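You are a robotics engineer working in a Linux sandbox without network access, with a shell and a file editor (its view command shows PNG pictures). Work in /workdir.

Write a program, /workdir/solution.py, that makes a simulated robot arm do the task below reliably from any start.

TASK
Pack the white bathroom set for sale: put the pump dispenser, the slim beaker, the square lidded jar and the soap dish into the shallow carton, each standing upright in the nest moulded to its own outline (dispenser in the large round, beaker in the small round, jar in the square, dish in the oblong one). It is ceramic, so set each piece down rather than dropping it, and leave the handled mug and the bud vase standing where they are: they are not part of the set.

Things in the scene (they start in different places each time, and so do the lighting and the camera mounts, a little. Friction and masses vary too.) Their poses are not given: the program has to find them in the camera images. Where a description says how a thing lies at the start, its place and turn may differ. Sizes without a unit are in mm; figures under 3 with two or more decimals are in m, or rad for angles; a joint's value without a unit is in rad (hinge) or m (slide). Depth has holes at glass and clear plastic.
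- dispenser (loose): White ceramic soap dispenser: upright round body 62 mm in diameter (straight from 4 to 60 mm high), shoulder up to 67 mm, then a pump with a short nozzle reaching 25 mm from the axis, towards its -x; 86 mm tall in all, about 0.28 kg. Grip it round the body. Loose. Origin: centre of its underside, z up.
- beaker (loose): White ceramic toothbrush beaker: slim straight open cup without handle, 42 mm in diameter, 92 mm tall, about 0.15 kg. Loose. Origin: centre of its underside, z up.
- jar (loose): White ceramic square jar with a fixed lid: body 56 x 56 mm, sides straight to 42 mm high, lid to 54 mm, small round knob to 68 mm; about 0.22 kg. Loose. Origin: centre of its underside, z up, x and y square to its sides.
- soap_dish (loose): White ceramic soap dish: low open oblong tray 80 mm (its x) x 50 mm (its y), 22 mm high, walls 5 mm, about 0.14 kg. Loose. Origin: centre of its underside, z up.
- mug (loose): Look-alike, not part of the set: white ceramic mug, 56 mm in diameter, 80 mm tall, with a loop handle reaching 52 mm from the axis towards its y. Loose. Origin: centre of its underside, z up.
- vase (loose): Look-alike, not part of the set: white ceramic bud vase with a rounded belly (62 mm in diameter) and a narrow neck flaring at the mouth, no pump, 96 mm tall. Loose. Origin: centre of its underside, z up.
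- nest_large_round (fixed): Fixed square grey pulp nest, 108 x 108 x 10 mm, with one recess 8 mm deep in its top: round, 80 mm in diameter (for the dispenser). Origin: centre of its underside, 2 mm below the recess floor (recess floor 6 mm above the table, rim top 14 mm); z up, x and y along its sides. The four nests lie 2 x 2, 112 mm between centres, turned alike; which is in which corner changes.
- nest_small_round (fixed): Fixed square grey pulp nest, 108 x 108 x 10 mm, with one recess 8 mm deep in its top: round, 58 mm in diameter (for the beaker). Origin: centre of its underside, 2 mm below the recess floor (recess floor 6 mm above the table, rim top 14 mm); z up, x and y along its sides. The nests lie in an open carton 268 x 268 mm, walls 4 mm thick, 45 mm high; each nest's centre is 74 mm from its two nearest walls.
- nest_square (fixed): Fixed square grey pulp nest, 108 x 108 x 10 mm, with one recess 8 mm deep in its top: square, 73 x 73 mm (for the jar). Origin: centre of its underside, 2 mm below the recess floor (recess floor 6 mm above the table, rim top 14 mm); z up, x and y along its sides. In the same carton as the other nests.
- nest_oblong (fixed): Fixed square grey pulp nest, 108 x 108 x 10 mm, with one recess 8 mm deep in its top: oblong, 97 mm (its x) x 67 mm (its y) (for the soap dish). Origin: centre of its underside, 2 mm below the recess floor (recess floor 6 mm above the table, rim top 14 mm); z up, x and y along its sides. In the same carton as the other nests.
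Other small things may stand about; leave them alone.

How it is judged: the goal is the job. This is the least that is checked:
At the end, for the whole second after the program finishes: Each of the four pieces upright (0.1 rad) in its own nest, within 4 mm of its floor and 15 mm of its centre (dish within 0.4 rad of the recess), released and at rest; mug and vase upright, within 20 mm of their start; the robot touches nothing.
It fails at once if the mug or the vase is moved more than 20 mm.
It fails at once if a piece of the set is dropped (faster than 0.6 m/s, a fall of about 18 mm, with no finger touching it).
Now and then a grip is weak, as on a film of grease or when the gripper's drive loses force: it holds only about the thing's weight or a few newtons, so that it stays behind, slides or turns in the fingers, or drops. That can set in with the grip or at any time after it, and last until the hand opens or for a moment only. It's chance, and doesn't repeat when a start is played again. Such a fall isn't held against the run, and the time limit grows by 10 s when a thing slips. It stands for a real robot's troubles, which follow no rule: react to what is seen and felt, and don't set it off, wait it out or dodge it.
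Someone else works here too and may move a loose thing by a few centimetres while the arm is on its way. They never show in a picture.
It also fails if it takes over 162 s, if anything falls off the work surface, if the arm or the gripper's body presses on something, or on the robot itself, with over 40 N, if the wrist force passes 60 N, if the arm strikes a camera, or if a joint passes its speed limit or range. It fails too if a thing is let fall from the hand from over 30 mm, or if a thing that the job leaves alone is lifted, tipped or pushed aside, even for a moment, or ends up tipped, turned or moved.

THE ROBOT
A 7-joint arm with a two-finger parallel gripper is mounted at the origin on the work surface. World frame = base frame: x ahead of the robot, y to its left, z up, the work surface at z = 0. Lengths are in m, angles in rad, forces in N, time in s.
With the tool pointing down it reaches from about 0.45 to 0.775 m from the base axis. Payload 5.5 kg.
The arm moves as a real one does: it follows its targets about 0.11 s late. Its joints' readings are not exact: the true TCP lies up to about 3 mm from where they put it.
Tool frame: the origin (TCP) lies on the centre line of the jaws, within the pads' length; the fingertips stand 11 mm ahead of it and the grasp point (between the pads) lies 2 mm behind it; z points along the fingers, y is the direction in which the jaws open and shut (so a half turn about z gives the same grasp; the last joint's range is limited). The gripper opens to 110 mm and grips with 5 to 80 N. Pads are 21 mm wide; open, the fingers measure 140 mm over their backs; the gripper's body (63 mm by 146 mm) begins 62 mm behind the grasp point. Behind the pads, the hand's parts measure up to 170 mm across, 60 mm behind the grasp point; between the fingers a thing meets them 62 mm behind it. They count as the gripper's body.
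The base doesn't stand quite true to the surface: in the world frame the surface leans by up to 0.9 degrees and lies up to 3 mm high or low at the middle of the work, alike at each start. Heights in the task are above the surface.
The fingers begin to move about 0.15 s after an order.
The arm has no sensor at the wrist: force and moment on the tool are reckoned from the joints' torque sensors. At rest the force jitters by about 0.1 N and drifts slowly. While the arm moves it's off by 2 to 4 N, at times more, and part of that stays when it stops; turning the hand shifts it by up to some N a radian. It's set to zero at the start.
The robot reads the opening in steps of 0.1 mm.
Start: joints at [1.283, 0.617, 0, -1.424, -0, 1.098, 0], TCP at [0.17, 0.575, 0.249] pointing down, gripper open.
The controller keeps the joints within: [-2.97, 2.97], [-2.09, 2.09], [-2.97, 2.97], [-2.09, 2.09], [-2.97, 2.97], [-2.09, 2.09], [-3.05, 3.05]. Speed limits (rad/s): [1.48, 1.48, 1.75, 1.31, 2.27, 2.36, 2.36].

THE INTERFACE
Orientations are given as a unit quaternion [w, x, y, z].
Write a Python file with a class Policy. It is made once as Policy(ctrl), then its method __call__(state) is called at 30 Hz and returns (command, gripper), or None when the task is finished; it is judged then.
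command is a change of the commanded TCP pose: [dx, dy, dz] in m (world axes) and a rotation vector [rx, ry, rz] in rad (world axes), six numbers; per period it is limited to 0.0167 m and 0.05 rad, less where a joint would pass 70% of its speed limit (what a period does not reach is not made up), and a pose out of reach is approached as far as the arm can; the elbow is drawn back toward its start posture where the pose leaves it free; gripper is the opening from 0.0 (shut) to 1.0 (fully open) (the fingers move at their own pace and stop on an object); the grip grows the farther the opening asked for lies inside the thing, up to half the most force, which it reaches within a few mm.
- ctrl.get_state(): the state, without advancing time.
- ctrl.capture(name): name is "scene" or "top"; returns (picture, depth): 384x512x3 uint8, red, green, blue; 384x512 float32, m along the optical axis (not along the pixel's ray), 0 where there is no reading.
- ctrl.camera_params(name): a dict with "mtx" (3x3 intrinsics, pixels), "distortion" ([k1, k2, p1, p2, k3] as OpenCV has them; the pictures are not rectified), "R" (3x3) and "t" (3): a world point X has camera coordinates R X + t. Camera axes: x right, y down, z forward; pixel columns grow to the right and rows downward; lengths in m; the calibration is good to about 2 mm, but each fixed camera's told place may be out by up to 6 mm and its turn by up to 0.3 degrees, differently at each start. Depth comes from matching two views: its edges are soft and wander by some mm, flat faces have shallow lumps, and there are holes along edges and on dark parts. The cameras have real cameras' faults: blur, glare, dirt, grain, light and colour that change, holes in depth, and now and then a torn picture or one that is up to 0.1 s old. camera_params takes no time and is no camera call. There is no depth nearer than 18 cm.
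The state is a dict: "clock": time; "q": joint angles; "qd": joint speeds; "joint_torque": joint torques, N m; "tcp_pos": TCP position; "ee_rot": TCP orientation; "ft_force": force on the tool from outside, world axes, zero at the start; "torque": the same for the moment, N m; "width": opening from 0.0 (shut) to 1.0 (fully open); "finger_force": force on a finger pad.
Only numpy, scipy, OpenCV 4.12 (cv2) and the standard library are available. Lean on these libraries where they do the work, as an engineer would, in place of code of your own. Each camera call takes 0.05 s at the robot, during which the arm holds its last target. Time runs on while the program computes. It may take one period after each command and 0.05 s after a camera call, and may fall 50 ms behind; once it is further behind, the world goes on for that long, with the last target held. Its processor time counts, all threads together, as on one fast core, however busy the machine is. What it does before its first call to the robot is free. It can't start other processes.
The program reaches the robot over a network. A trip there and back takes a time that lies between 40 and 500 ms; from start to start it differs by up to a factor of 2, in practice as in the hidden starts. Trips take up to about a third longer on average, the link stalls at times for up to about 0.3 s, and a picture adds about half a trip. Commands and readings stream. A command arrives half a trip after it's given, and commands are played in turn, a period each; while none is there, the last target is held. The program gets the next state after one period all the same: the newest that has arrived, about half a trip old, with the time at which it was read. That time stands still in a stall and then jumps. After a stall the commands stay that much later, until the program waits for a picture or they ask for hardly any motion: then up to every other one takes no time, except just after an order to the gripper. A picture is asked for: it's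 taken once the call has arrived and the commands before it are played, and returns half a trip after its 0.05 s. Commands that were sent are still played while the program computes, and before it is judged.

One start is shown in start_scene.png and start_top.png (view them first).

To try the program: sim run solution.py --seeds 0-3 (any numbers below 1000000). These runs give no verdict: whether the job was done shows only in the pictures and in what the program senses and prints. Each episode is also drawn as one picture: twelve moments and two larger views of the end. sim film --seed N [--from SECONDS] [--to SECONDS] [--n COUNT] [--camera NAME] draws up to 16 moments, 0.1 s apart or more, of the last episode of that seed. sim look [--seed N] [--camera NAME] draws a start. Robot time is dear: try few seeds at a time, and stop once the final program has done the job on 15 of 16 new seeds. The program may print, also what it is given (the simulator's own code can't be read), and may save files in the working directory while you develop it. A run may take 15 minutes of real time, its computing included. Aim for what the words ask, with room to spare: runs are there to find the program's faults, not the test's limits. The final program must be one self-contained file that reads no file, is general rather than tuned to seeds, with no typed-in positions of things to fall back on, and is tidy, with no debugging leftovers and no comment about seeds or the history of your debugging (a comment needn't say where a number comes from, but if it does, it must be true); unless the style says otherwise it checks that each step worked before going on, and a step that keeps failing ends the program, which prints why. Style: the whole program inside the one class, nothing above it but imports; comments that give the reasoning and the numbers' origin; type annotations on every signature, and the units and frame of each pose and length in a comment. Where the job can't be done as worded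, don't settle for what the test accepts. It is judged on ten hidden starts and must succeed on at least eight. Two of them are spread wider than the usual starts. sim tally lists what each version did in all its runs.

View /workdir/start_scene.png

View /workdir/start_top.png

```bash
cd /workdir; ls -la; sim --help; sim run --help; nproc; python3 -V
```

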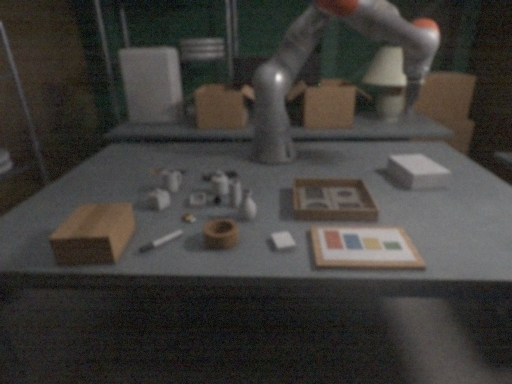

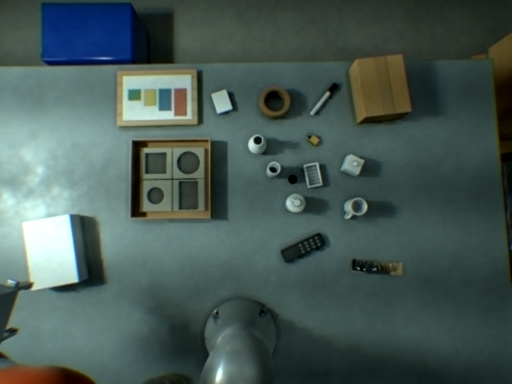

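```text
total 520
drwxr-xr-x  3 agent agent   4096 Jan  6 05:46 .
drwxr-xr-x 23 root  root    4096 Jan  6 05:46 ..
drwxr-xr-x  2 agent agent   4096 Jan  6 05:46 pics
-rw-r--r--  1 agent agent 299830 Jan  1  1970 start_scene.png
-rw-r--r--  1 agent agent 216120 Jan  1  1970 start_top.png
usage: sim [-h] {run,look,film,tally} ...

positional arguments:
  {run,look,film,tally}

options:
  -h, --help            show this help message and exit
usage: sim run [-h] [--seeds SEEDS] [--film] program

positional arguments:
  program

options:
  -h, --help     show this help message and exit
  --seeds SEEDS
  --film
4
Python 3.13.15
```

```bash
cd /workdir; mkdir -p data; ls pics; sim look --help; sim film --help; python3 -c "import matplotlib; print(matplotlib.__version__)"; pip list 2>/dev/null
cat > grab.py <<'E'
import numpy as np, pickle, time, os
class Policy:
    def __init__(s, ctrl):
        s.c=ctrl
        d={'st':ctrl.get_state()}
        print(d['st'])
        for n in ('top','scene'):
            d[n+'_p']=ctrl.camera_params(n)
            d[n]=[]
            for i in range(5):
                d[n].append(ctrl.capture(n)); print(n, ctrl.get_state()['clock'])
            print(d[n+'_p'])
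        pickle.dump(d,open('/workdir/data/g_%d.pkl'%int(time.time()*1000),'wb'))
    def __call__(s,st):
        return None
E
sim run grab.py --seeds 0-3; ls data pics
```

```text
usage: sim look [-h] [--seed SEED] [--camera CAMERA]

options:
  -h, --help       show this help message and exit
  --seed SEED
  --camera CAMERA
usage: sim film [-h] [--seed SEED] [--from START] [--to STOP] [--n N]
                [--camera CAMERA]

options:
  -h, --help       show this help message and exit
  --seed SEED
  --from START
  --to STOP
  --n N
  --camera CAMERA
seed 0: ran (3.4 s)
  peaks (forces smoothed over 0.04 s; joint_speed as a share of its limit): {'wrist_N': 0.02, 'joint_speed': 0.0}
  printed:
    {'clock': 0.0, 'q': array([ 1.28299890e+00,  6.17299475e-01,  2.07189722e-06, -1.42439933e+00,
            5.73327436e-08,  1.09829604e+00,  1.98670074e-06]), 'qd': array([-0.00075956, -0.00027136, -0.00064507,  0.00017307,  0.0001682 ,
            0.00167829,  0.00016952]), 'joint_torque': array([ 1.14239775e-02, -6.05987292e+01, -4.16385169e-01,  2.45741421e+01,
           -6.22392068e-01,  2.83073500e-02,  3.81241415e-03]), 'tcp_pos': array([0.17030624, 0.5753326 , 0.24851079]), 'ee_rot': array([ 6.39708846e-04, -5.98397151e-01,  8.01199233e-01,  4.78566020e-04]), 'ft_force': array([0., 0., 0.]), 'torque': array([-0.00193227, -0.00124986, -0.00290644]), 'finger_force': 0.0, 'width': 0.9997828054298643}
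    top 0.15
    top 0.3667
    top 0.5833
    top 0.825
    top 1.0083
    {'mtx': array([[340.704,   0.   , 255.5  ],
           [  0.   , 340.704, 191.5  ],
           [  0.   ,   0.   ,   1.   ]]), 'distortion': array([-0.05,  0.06,  0.  ,  0.  ,  0.  ]), 'R': array([[ 0.01110765, -0.99988585, -0.010242  ],
           [-0.99583017, -0.01013393, -0.09066189],
           [ 0.09054775,  0.01120633, -0.99582906]]), 't': array([-0.06326974,  0.49625176,  1.14595076])}
    scene 1.2
    scene 1.4167
    scene 1.6417
    scene 1.8417
    scene 2.0417
    {'mtx': array([[343.84,   0.  , 256.3 ],
           [  0.  , 343.68, 191.82],
           [  0.  ,   0.  ,   1.  ]]), 'distortion': array([-0.028 ,  0.0185,  0.    ,  0.    ,  0.    ]), 'R': array([[-0.07934435,  0.9966973 ,  0.01729056],
           [ 0.4143207 ,  0.04874909, -0.90882445],
           [-0.90666578, -0.06494625, -0.41682029]]), 't': array([ 0.10052932, -0.17258335,  1.72043918])}
seed 1: ran (2.98 s)
  peaks (forces smoothed over 0.04 s; joint_speed as a share of its limit): {'wrist_N': 0.02, 'joint_speed': 0.0}
  printed:
    {'clock': 0.0, 'q': array([ 1.28300021e+00,  6.17300675e-01,  2.46571446e-07, -1.42440063e+00,
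            4.27070460e-07,  1.09829950e+00, -6.00362601e-07]), 'qd': array([-6.54695631e-04, -5.03080052e-06,  7.23148541e-04,  7.93465866e-04,
            2.58217273e-04,  1.13393774e-03,  3.74979291e-04]), 'joint_torque': array([ 1.19761045e-02, -6.05946208e+01, -4.14410136e-01,  2.45790326e+01,
           -6.18732402e-01,  2.98852441e-02,  3.74808845e-03]), 'tcp_pos': array([0.1703059 , 0.57533096, 0.2485096 ]), 'ee_rot': array([ 6.37537768e-04, -5.98398050e-01,  8.01198565e-01,  4.76489290e-04]), 'ft_force': array([0., 0., 0.]), 'torque': array([ 0.0028681 , -0.00656209,  0.00194146]), 'finger_force': 0.0, 'width': 0.9997828054298643}
    top 0.125
    top 0.2833
    top 0.45
    top 0.625
    top 0.7833
    {'mtx': array([[340.704,   0.   , 255.5  ],
           [  0.   , 340.704, 191.5  ],
           [  0.   ,   0.   ,   1.   ]]), 'distortion': array([-0.05,  0.06,  0.  ,  0.  ,  0.  ]), 'R': array([[ 0.01423143, -0.9997747 ,  0.01574844],
           [-0.99549669, -0.0156433 , -0.09349663],
           [ 0.09372193, -0.01434693, -0.99549504]]), 't': array([-0.07416105,  0.49715932,  1.12501676])}
    scene 0.95
    scene 1.1167
    scene 1.2667
    scene 1.4417
    scene 1.6417
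    {'mtx': array([[343.84,   0.  , 256.3 ],
           [  0.  , 343.68, 191.82],
           [  0.  ,   0.  ,   1.  ]]), 'distortion': array([-0.028 ,  0.0185,  0.    ,  0.    ,  0.    ]), 'R': array([[-0.09061241,  0.99584554, -0.00900297],
           [ 0.43602315,  0.03154304, -0.89938248],
           [-0.89536205, -0.08542071, -0.4370699 ]]), 't': array([ 0.11161627, -0.20630545,  1.70146379])}
seed 2: ran (3.14 s)
  peaks (forces smoothed over 0.04 s; joint_speed as a share of its limit): {'wrist_N': 0.02, 'joint_speed': 0.0}
  printed:
    {'clock': 0.0, 'q': array([ 1.28300197e+00,  6.17300720e-01,  1.08837918e-06, -1.42439945e+00,
           -9.96941095e-07,  1.09830055e+00,  2.71916273e-07]), 'qd': array([ 0.00040463,  0.0002811 ,  0.00037862, -0.00034975,  0.00016969,
            0.00076802,  0.0001533 ]), 'joint_torque': array([ 1.13498613e-02, -6.05983918e+01, -4.20550389e-01,  2.45740973e+01,
           -6.21266542e-01,  2.85861779e-02, -6.31415423e-04]), 'tcp_pos': array([0.17030484, 0.57533153, 0.24850999]), 'ee_rot': array([ 6.37805141e-04, -5.98398940e-01,  8.01197900e-01,  4.76203092e-04]), 'ft_force': array([0., 0., 0.]), 'torque': array([ 0.00072232,  0.0037684 , -0.00205241]), 'finger_force': 0.0, 'width': 0.9997828054298643}
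    top 0.225
    top 0.4083
    top 0.575
    top 0.7583
    top 0.9167
    {'mtx': array([[340.704,   0.   , 255.5  ],
           [  0.   , 340.704, 191.5  ],
           [  0.   ,   0.   ,   1.   ]]), 'distortion': array([-0.05,  0.06,  0.  ,  0.  ,  0.  ]), 'R': array([[ 0.00247789, -0.99918258, -0.04034888],
           [-0.99622955,  0.00103257, -0.08675037],
           [ 0.08672112,  0.0404117 , -0.99541265]]), 't': array([-0.03264346,  0.48834318,  1.1327129 ])}
    scene 1.1
    scene 1.2833
    scene 1.4417
    scene 1.6083
    scene 1.8083
    {'mtx': array([[343.84,   0.  , 256.3 ],
           [  0.  , 343.68, 191.82],
           [  0.  ,   0.  ,   1.  ]]), 'distortion': array([-0.028 ,  0.0185,  0.    ,  0.    ,  0.    ]), 'R': array([[-0.09316194,  0.99528474,  0.02700251],
           [ 0.40776095,  0.06288146, -0.91092092],
           [-0.90832365, -0.07385259, -0.41169641]]), 't': array([ 0.08920397, -0.15622981,  1.69528506])}
seed 3: ran (3.1 s)
  peaks (forces smoothed over 0.04 s; joint_speed as a share of its limit): {'wrist_N': 0.02, 'joint_speed': 0.0}
  printed:
    {'clock': 0.0, 'q': array([ 1.28300070e+00,  6.17300484e-01, -2.18905408e-07, -1.42439960e+00,
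            2.18866121e-06,  1.09829881e+00,  6.84638022e-07]), 'qd': array([ 3.02866488e-05,  4.22637597e-04, -1.92670339e-04, -1.82781115e-04,
           -1.77753645e-04,  1.53236426e-04,  5.97778796e-05]), 'joint_torque': array([ 1.55209069e-02, -6.05966374e+01, -4.18405465e-01,  2.45703453e+01,
           -6.21373351e-01,  3.09707671e-02,  4.60551857e-03]), 'tcp_pos': array([0.17030564, 0.57533174, 0.24851008]), 'ee_rot': array([ 6.37914644e-04, -5.98397259e-01,  8.01199154e-01,  4.77582615e-04]), 'ft_force': array([0., 0., 0.]), 'torque': array([-0.00190885, -0.00265364, -0.00405788]), 'finger_force': 0.0, 'width': 0.9997828054298643}
    top 0.1333
    top 0.325
    top 0.4917
    top 0.6583
    top 0.85
    {'mtx': array([[340.704,   0.   , 255.5  ],
           [  0.   , 340.704, 191.5  ],
           [  0.   ,   0.   ,   1.   ]]), 'distortion': array([-0.05,  0.06,  0.  ,  0.  ,  0.  ]), 'R': array([[ 0.01496861, -0.9997762 , -0.01494974],
           [-0.99862811, -0.01419776, -0.05040155],
           [ 0.05017802,  0.01568367, -0.99861714]]), 't': array([-0.07099033,  0.47596818,  1.18023118])}
    scene 1.0417
    scene 1.2333
    scene 1.4083
    scene 1.5833
    scene 1.7417
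    {'mtx': array([[343.84,   0.  , 256.3 ],
           [  0.  , 343.68, 191.82],
           [  0.  ,   0.  ,   1.  ]]), 'distortion': array([-0.028 ,  0.0185,  0.    ,  0.    ,  0.    ]), 'R': array([[-0.10377615,  0.99458804,  0.00501432],
           [ 0.40134491,  0.04648846, -0.91474646],
           [-0.91002899, -0.0929164 , -0.40399724]]), 't': array([ 0.12048613, -0.14915899,  1.71040662])}
4 run
data:
g_1799214398228.pkl
g_1799214398525.pkl
g_1799214398535.pkl
g_1799214398628.pkl

pics:
Traceback (most recent call last):
  File "<string>", line 1, in <module>
    import matplotlib; print(matplotlib.__version__)
    ^^^^^^^^^^^^^^^^^
ModuleNotFoundError: No module named 'matplotlib'
```

```bash
cd /workdir; cat > viz.py <<'E'
import numpy as np, pickle, glob, cv2, sys
def cloud(dep,p):
    v,u=np.mgrid[:384,:512]
    n=cv2.undistortPoints(np.stack([u,v],-1).reshape(-1,1,2).astype(float),p['mtx'],p['distortion']).reshape(384,512,2)
    c=np.dstack([n*dep[...,None],dep])
    return (c-p['t'])@p['R']
for i,f in enumerate(sorted(glob.glob('data/g_*.pkl'))):
    d=pickle.load(open(f,'rb'))
    print(f,d['top_p']['t'])
    rows=[]
    for n,(r0,r1,c0,c1) in (('top',(90,270,100,420)),('scene',(120,270,100,420))):
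        im=np.mean([a for a,b in d[n]],0); D=np.array([b for a,b in d[n]]); D[D==0]=np.nan
        P=cloud(np.nanmedian(D,0),d[n+'_p']); 
        z=np.nan_to_num(P[...,2],nan=-1)
        h=cv2.applyColorMap(np.clip((z+.01)/.11*255,0,255).astype(np.uint8),cv2.COLORMAP_TURBO); h[z==-1]=0
        rows.append(np.hstack([im[r0:r1,c0:c1,::-1].astype(np.uint8),h[r0:r1,c0:c1]]))
    cv2.imwrite(f'pics/v{i}.png',cv2.resize(np.vstack(rows),None,fx=3,fy=3,interpolation=cv2.INTER_NEAREST))
E
python3 viz.py 2>/dev/null
```

View /workdir/pics/v0.png

View /workdir/pics/v1.png

View /workdir/pics/v2.png

View /workdir/pics/v3.png

```text
data/g_1799214398228.pkl [-0.07099033  0.47596818  1.18023118]
data/g_1799214398525.pkl [-0.03264346  0.48834318  1.1327129 ]
data/g_1799214398535.pkl [-0.06326974  0.49625176  1.14595076]
data/g_1799214398628.pkl [-0.07416105  0.49715932  1.12501676]
```

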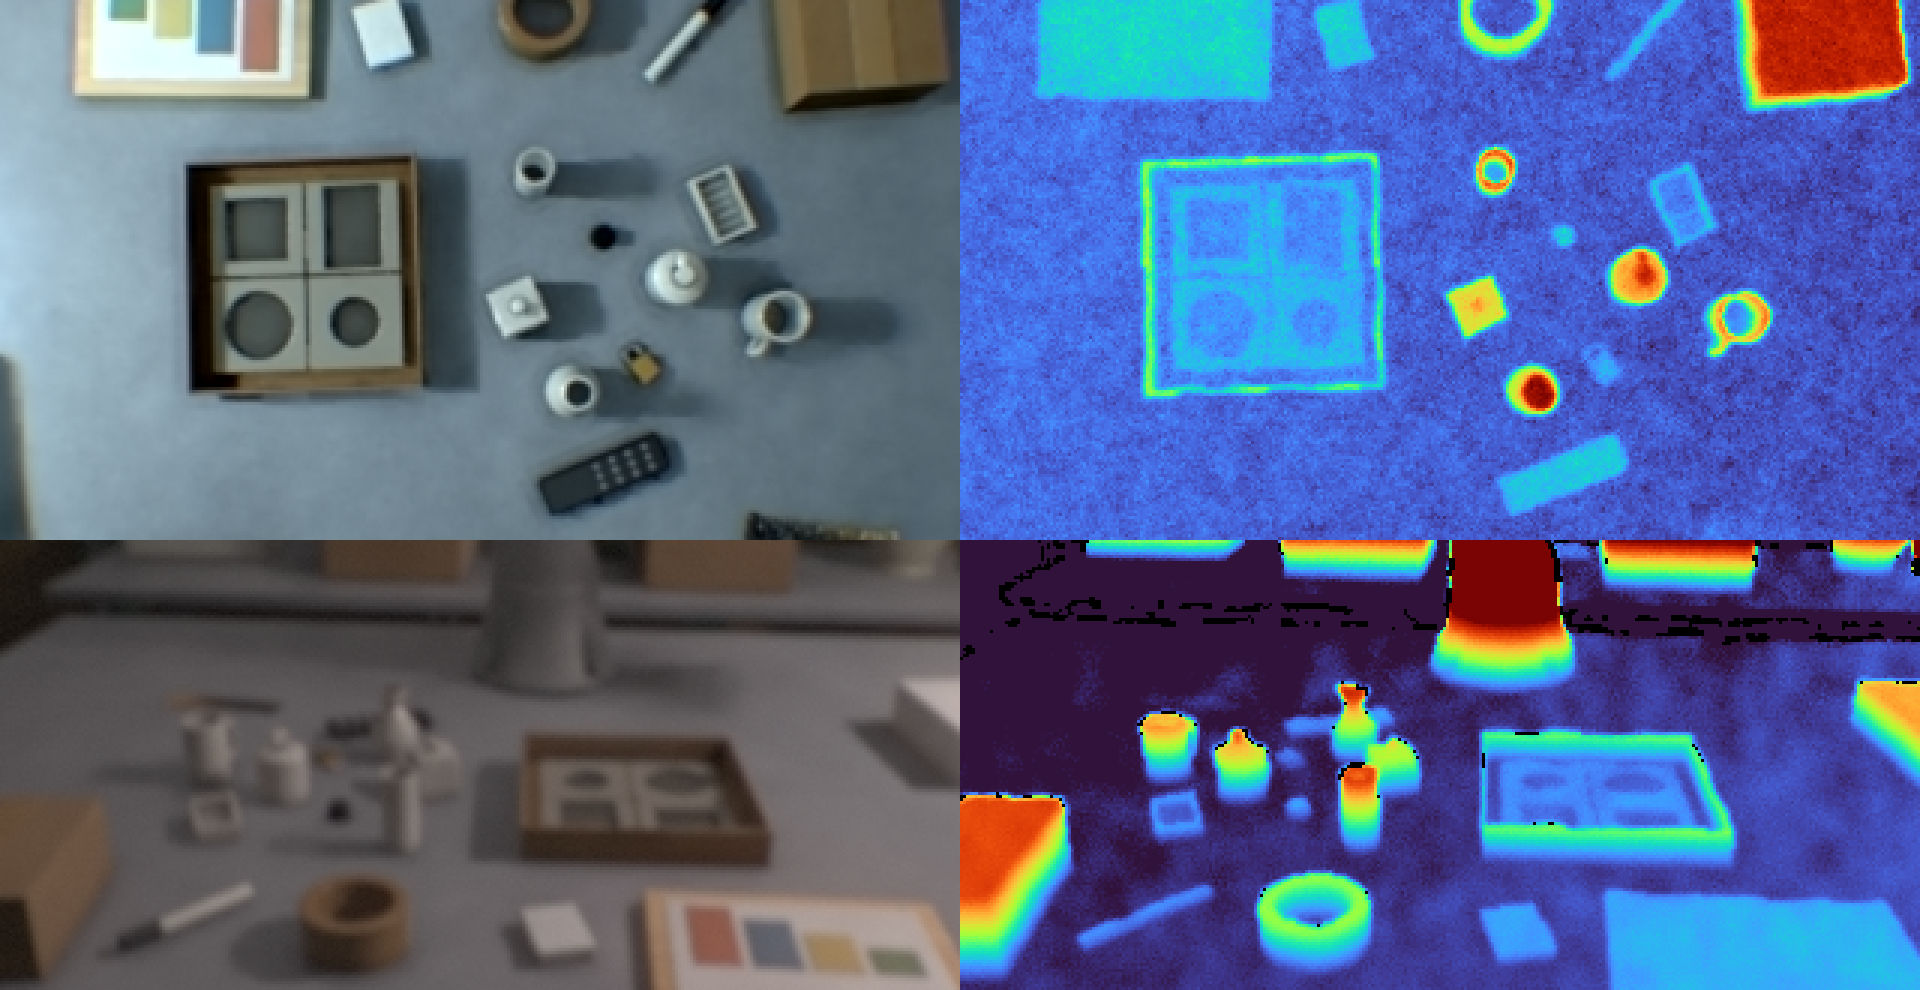

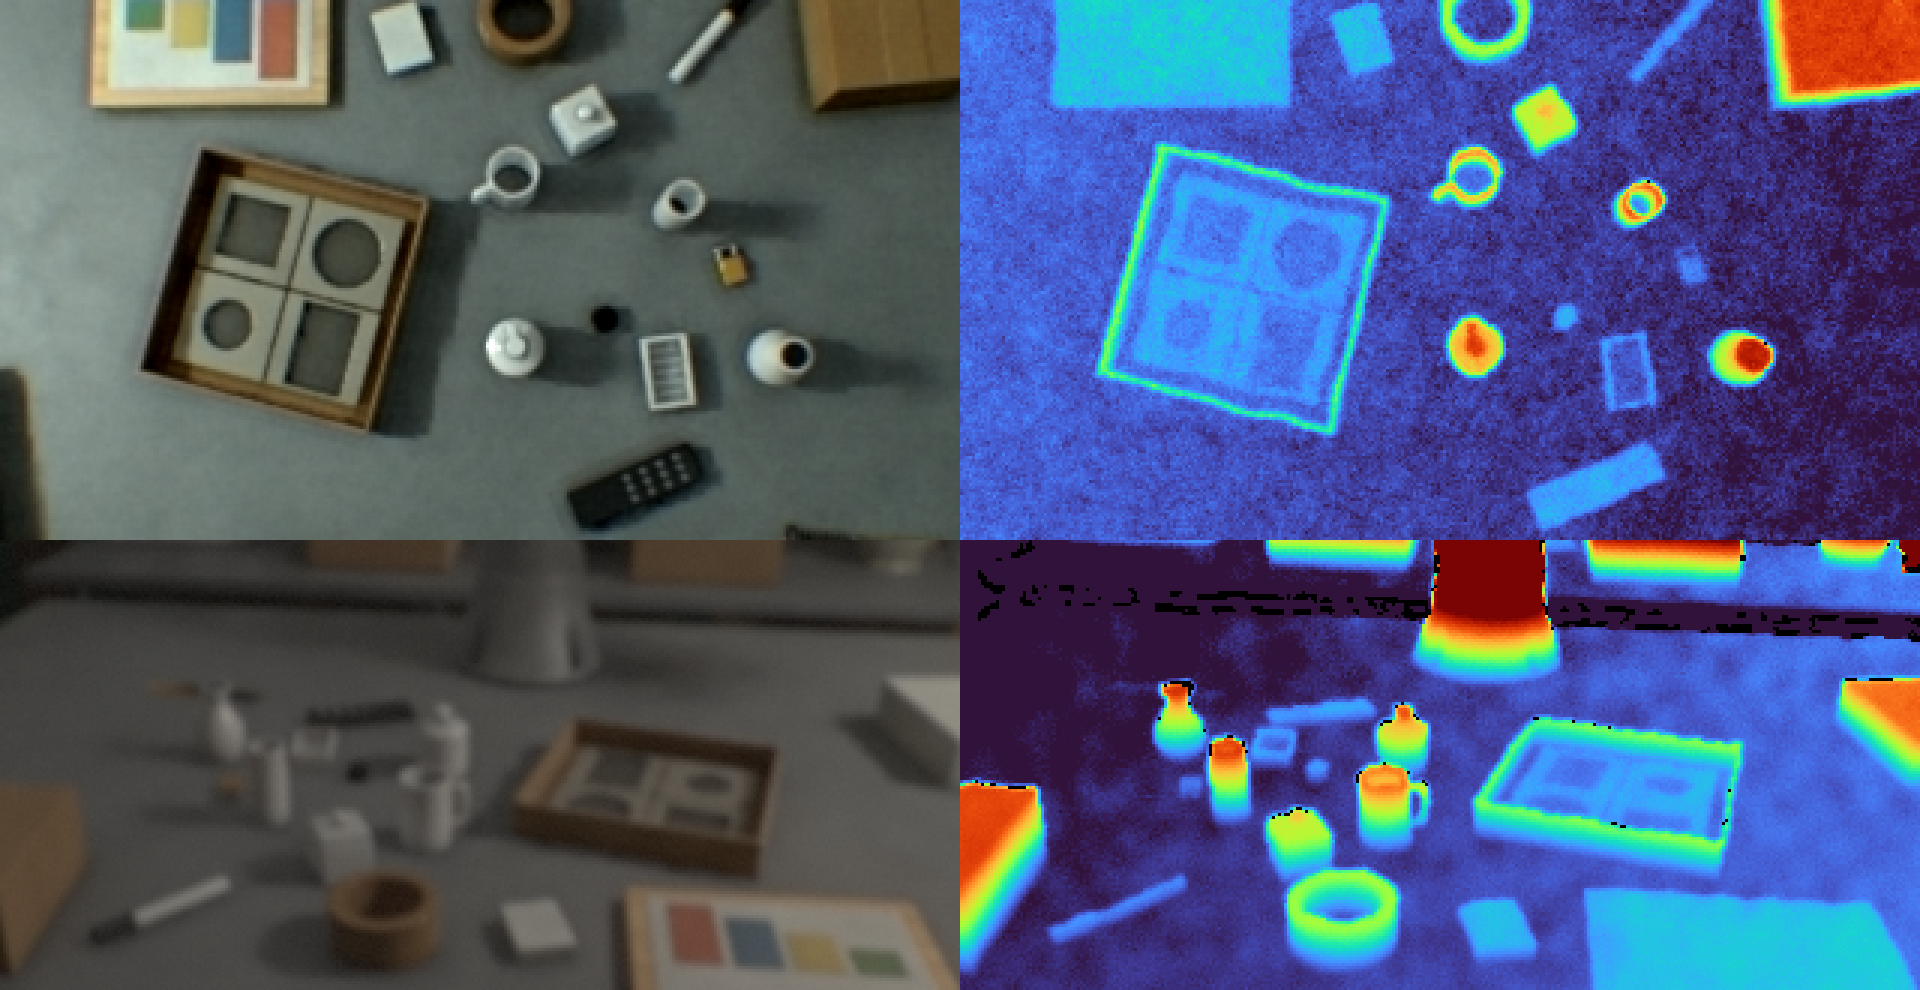

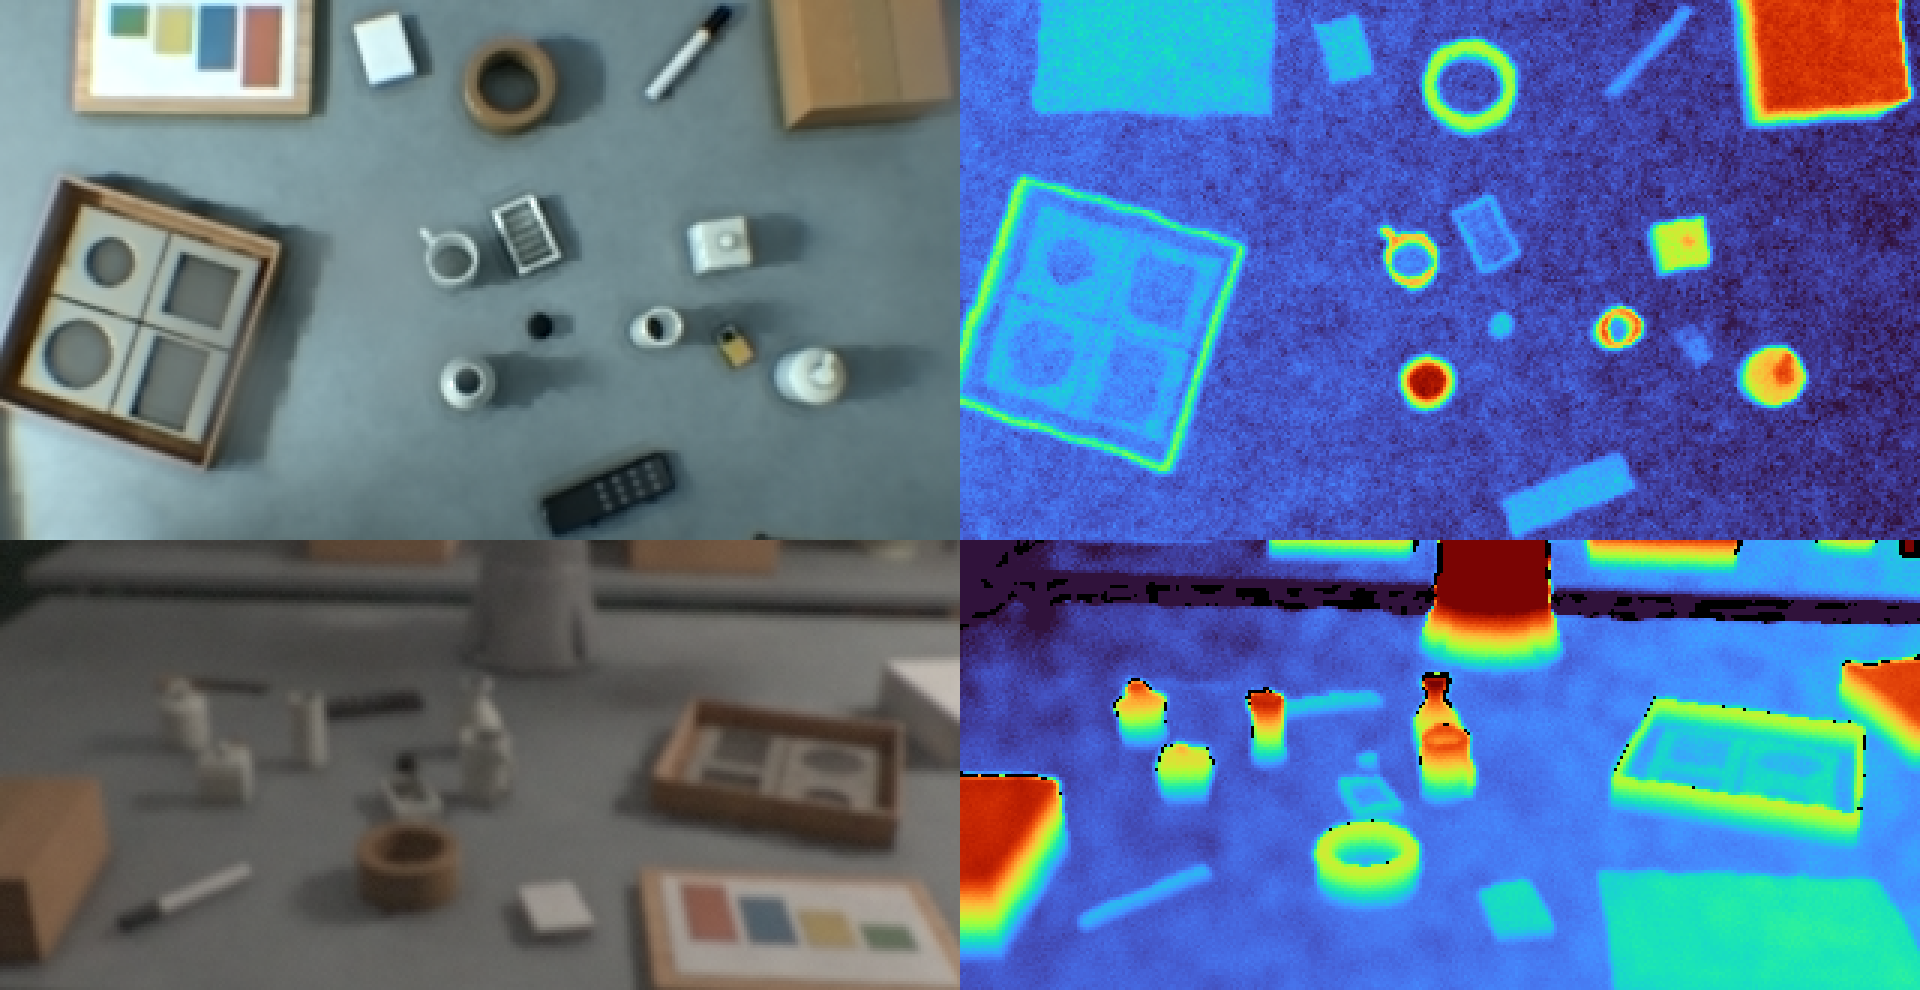

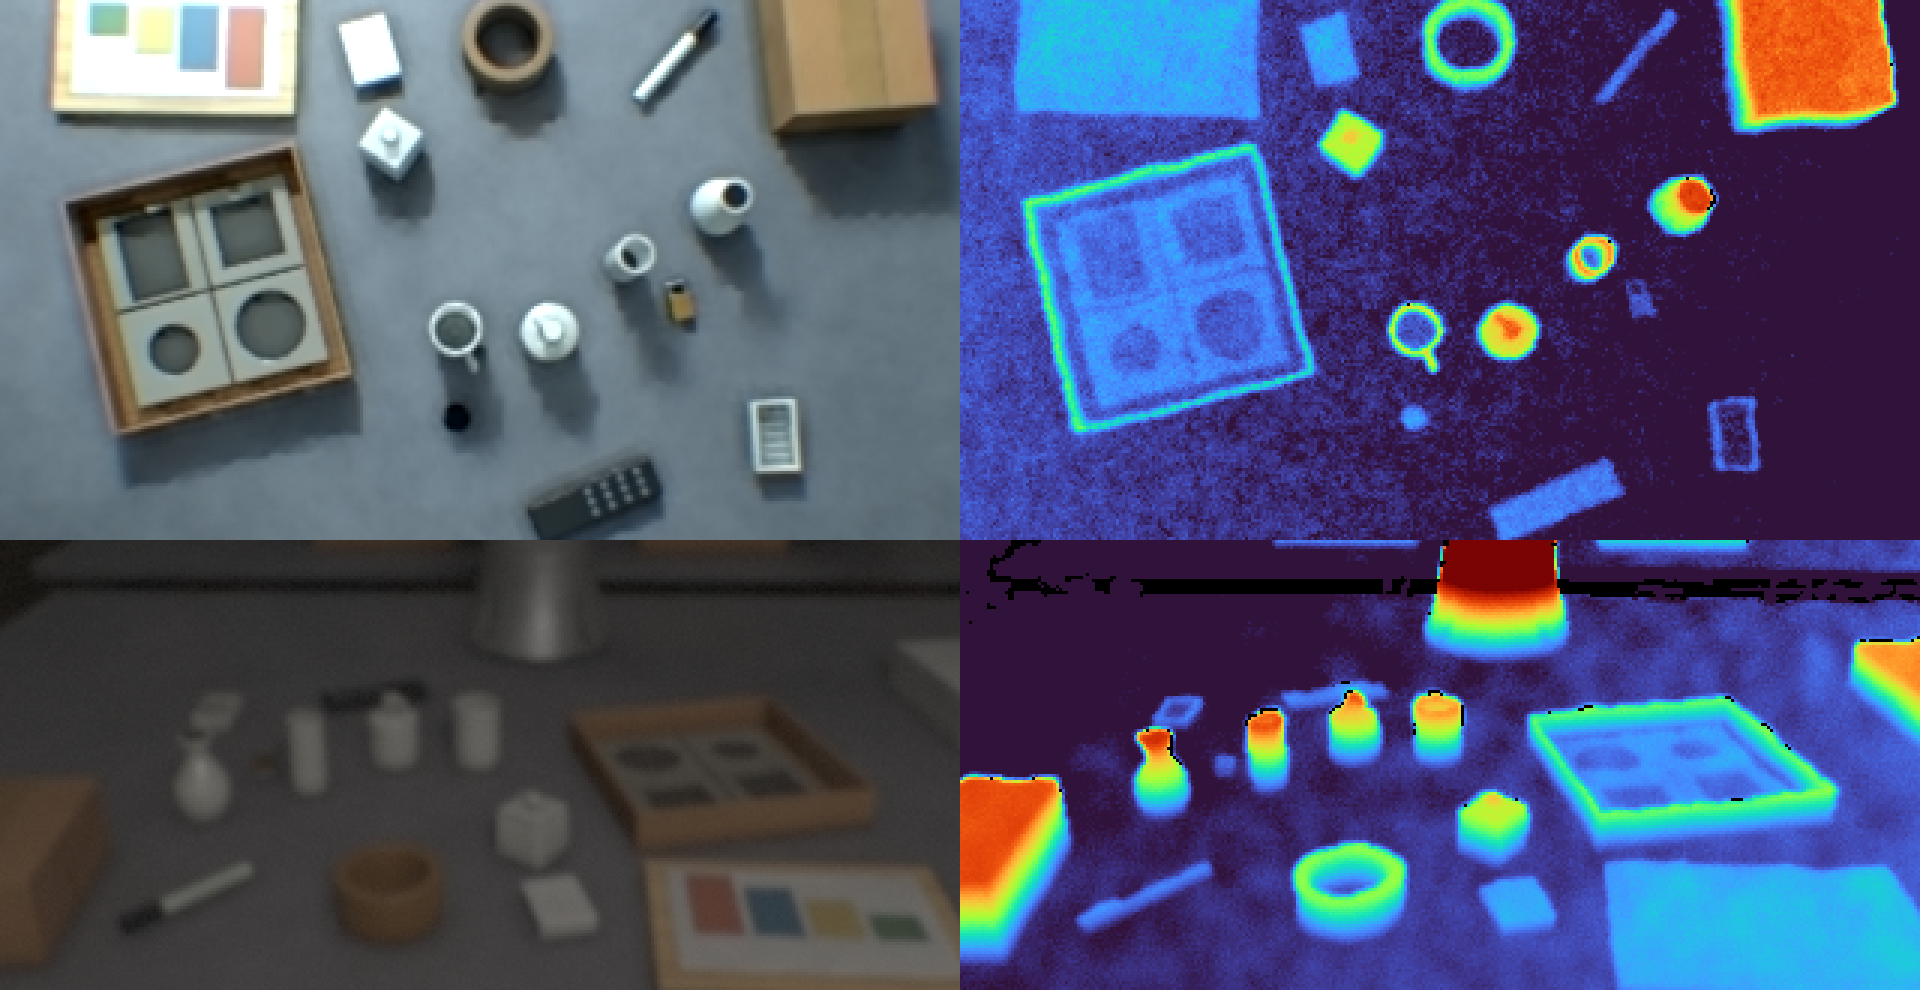

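```bash
cd /workdir; cat > probe.py <<'E'
import numpy as np, pickle, time
from scipy.spatial.transform import Rotation as Ro
class Policy:
    def __init__(s, ctrl):
        s.c=ctrl; s.st=ctrl.get_state(); s.p=s.st['tcp_pos'].copy(); s.R=Ro.from_quat(np.roll(s.st['ee_rot'],-1)); s.g=1.
        s.log=[]; s.shots=[]; s.gen=s.run()
    def __call__(s,st):
        s.st=st; s.log.append((dict(st),s.p.copy(),s.g))
        try: return next(s.gen), s.g
        except StopIteration:
            pickle.dump(dict(log=s.log,shots=s.shots,par={n:s.c.camera_params(n) for n in('top','scene')}),open('data/p_%d.pkl'%int(time.time()*1000),'wb')); return None
    def rot(s,yaw,tilt=0,az=0):
        return Ro.from_rotvec(-tilt*np.array([-np.sin(az),np.cos(az),0]))*Ro.from_euler('z',yaw)*Ro.from_euler('x',np.pi)
    def move(s,p,R=None,v=.25):
        R=R or s.R; d=np.array(p)-s.p; w=(R*s.R.inv()).as_rotvec()
        n=int(30*max(np.linalg.norm(d)/v*1.5,np.linalg.norm(w)/1.0*1.5,.4))
        u=np.linspace(0,1,n+1); u=np.diff(u*u*(3-2*u))
        for k in u:
            s.p=s.p+d*k; yield np.r_[d*k,w*k]
        s.R=R
    def wait(s,t):
        for i in range(int(t*30)): yield np.zeros(6)
    def shot(s,tag):
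        yield from s.wait(.6)
        s.shots.append((tag,dict(s.st),{n:[s.c.capture(n) for i in range(3)] for n in('top','scene')}))
        print(tag,s.st['clock'],np.round((s.st['tcp_pos']-s.p)*1000,2),np.round((Ro.from_quat(np.roll(s.st['ee_rot'],-1))*s.R.inv()).as_rotvec(),4),s.st['q'].round(2),s.st['ft_force'].round(2),s.st['width'])
    def run(s):
        yield from s.shot('start')
        yield from s.move([.45,.38,.22],s.rot(np.pi+.7))
        yield from s.move([.6,.1,.2],s.rot(np.pi))
        yield from s.shot('hi')
        yield from s.move([.6,.1,.12],s.rot(np.pi/2))
        yield from s.shot('yaw')
        s.g=.6
        yield from s.move([.6,.1,.12],s.rot(np.pi,.6,0))
        yield from s.shot('tilt')
        yield from s.move([.7,.1,.12],s.rot(np.pi,.9,0))
        yield from s.shot('tilt2')
        s.g=0.2
        yield from s.move([.6,.12,.12],s.rot(np.pi))
        yield from s.move([.6,.12,.025])
        yield from s.shot('low')
        f0=s.st['ft_force'].copy()
        for i in range(150):
            if s.st['ft_force'][2]-f0[2]>8: break
            s.p[2]-=.0002; yield np.array([0,0,-.0002,0,0,0])
        yield from s.shot('touch')
        yield from s.move([.6,.12,.15])
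        s.g=1
        yield from s.move([.6,-.15,.17])
        yield from s.shot('over')
E
sim run probe.py --seeds 0; ls data pics
```

```text
seed 0: stopped at 25.73 s: the force at the wrist passed 60 N (25.73 s)
  peaks (forces smoothed over 0.04 s; joint_speed as a share of its limit): {'wrist_N': 61.21, 'joint_speed': 0.62}
  printed:
    start 0.5417 [ 0. -0. -0.] [-0.  0.  0.] [ 1.28  0.62 -0.   -1.42  0.    1.1  -0.  ] [-0.04 -0.    0.01] 0.9997828054298643
    hi 6.3167 [-0. -0. -0.] [-0.  0. -0.] [ 0.28  0.7  -0.18 -1.43  0.13  1.02  0.07] [ 6.98 -7.01 -1.09] 0.9997828054298643
    yaw 10.4833 [-0. -0. -0.] [0. 0. 0.] [ 0.33  0.82 -0.26 -1.47  0.24  0.88  1.57] [ -1.38 -18.51   0.95] 0.9997828054298643
    tilt 14.8167 [ 0. -0.  0.] [ 0.  0. -0.] [ 0.47  0.69 -0.31 -1.96 -0.54 -0.07  0.84] [ 4.98 -7.48  5.27] 0.6001266968325791
    tilt2 17.2333 [-0.   -0.01 -0.01] [ 0.  0. -0.] [ 0.61  0.92 -0.54 -1.83 -0.17 -0.39  0.65] [ 4.12 -8.39  6.69] 0.6001266968325791
    low 21.15 [-0. -0. -0.] [-0.  0. -0.] [ 0.15  0.97  0.07 -1.45 -0.09  0.73  0.26] [ 7.04 -7.07  0.22] 0.20047058823529412
seed 0 drawn, picture: /workdir/pics/film_5_0.png
1 run
data:
g_1799214398228.pkl
g_1799214398525.pkl
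g_1799214398535.pkl
g_1799214398628.pkl

pics:
film_5_0.png
v0.png
v1.png
v2.png
v3.png
```

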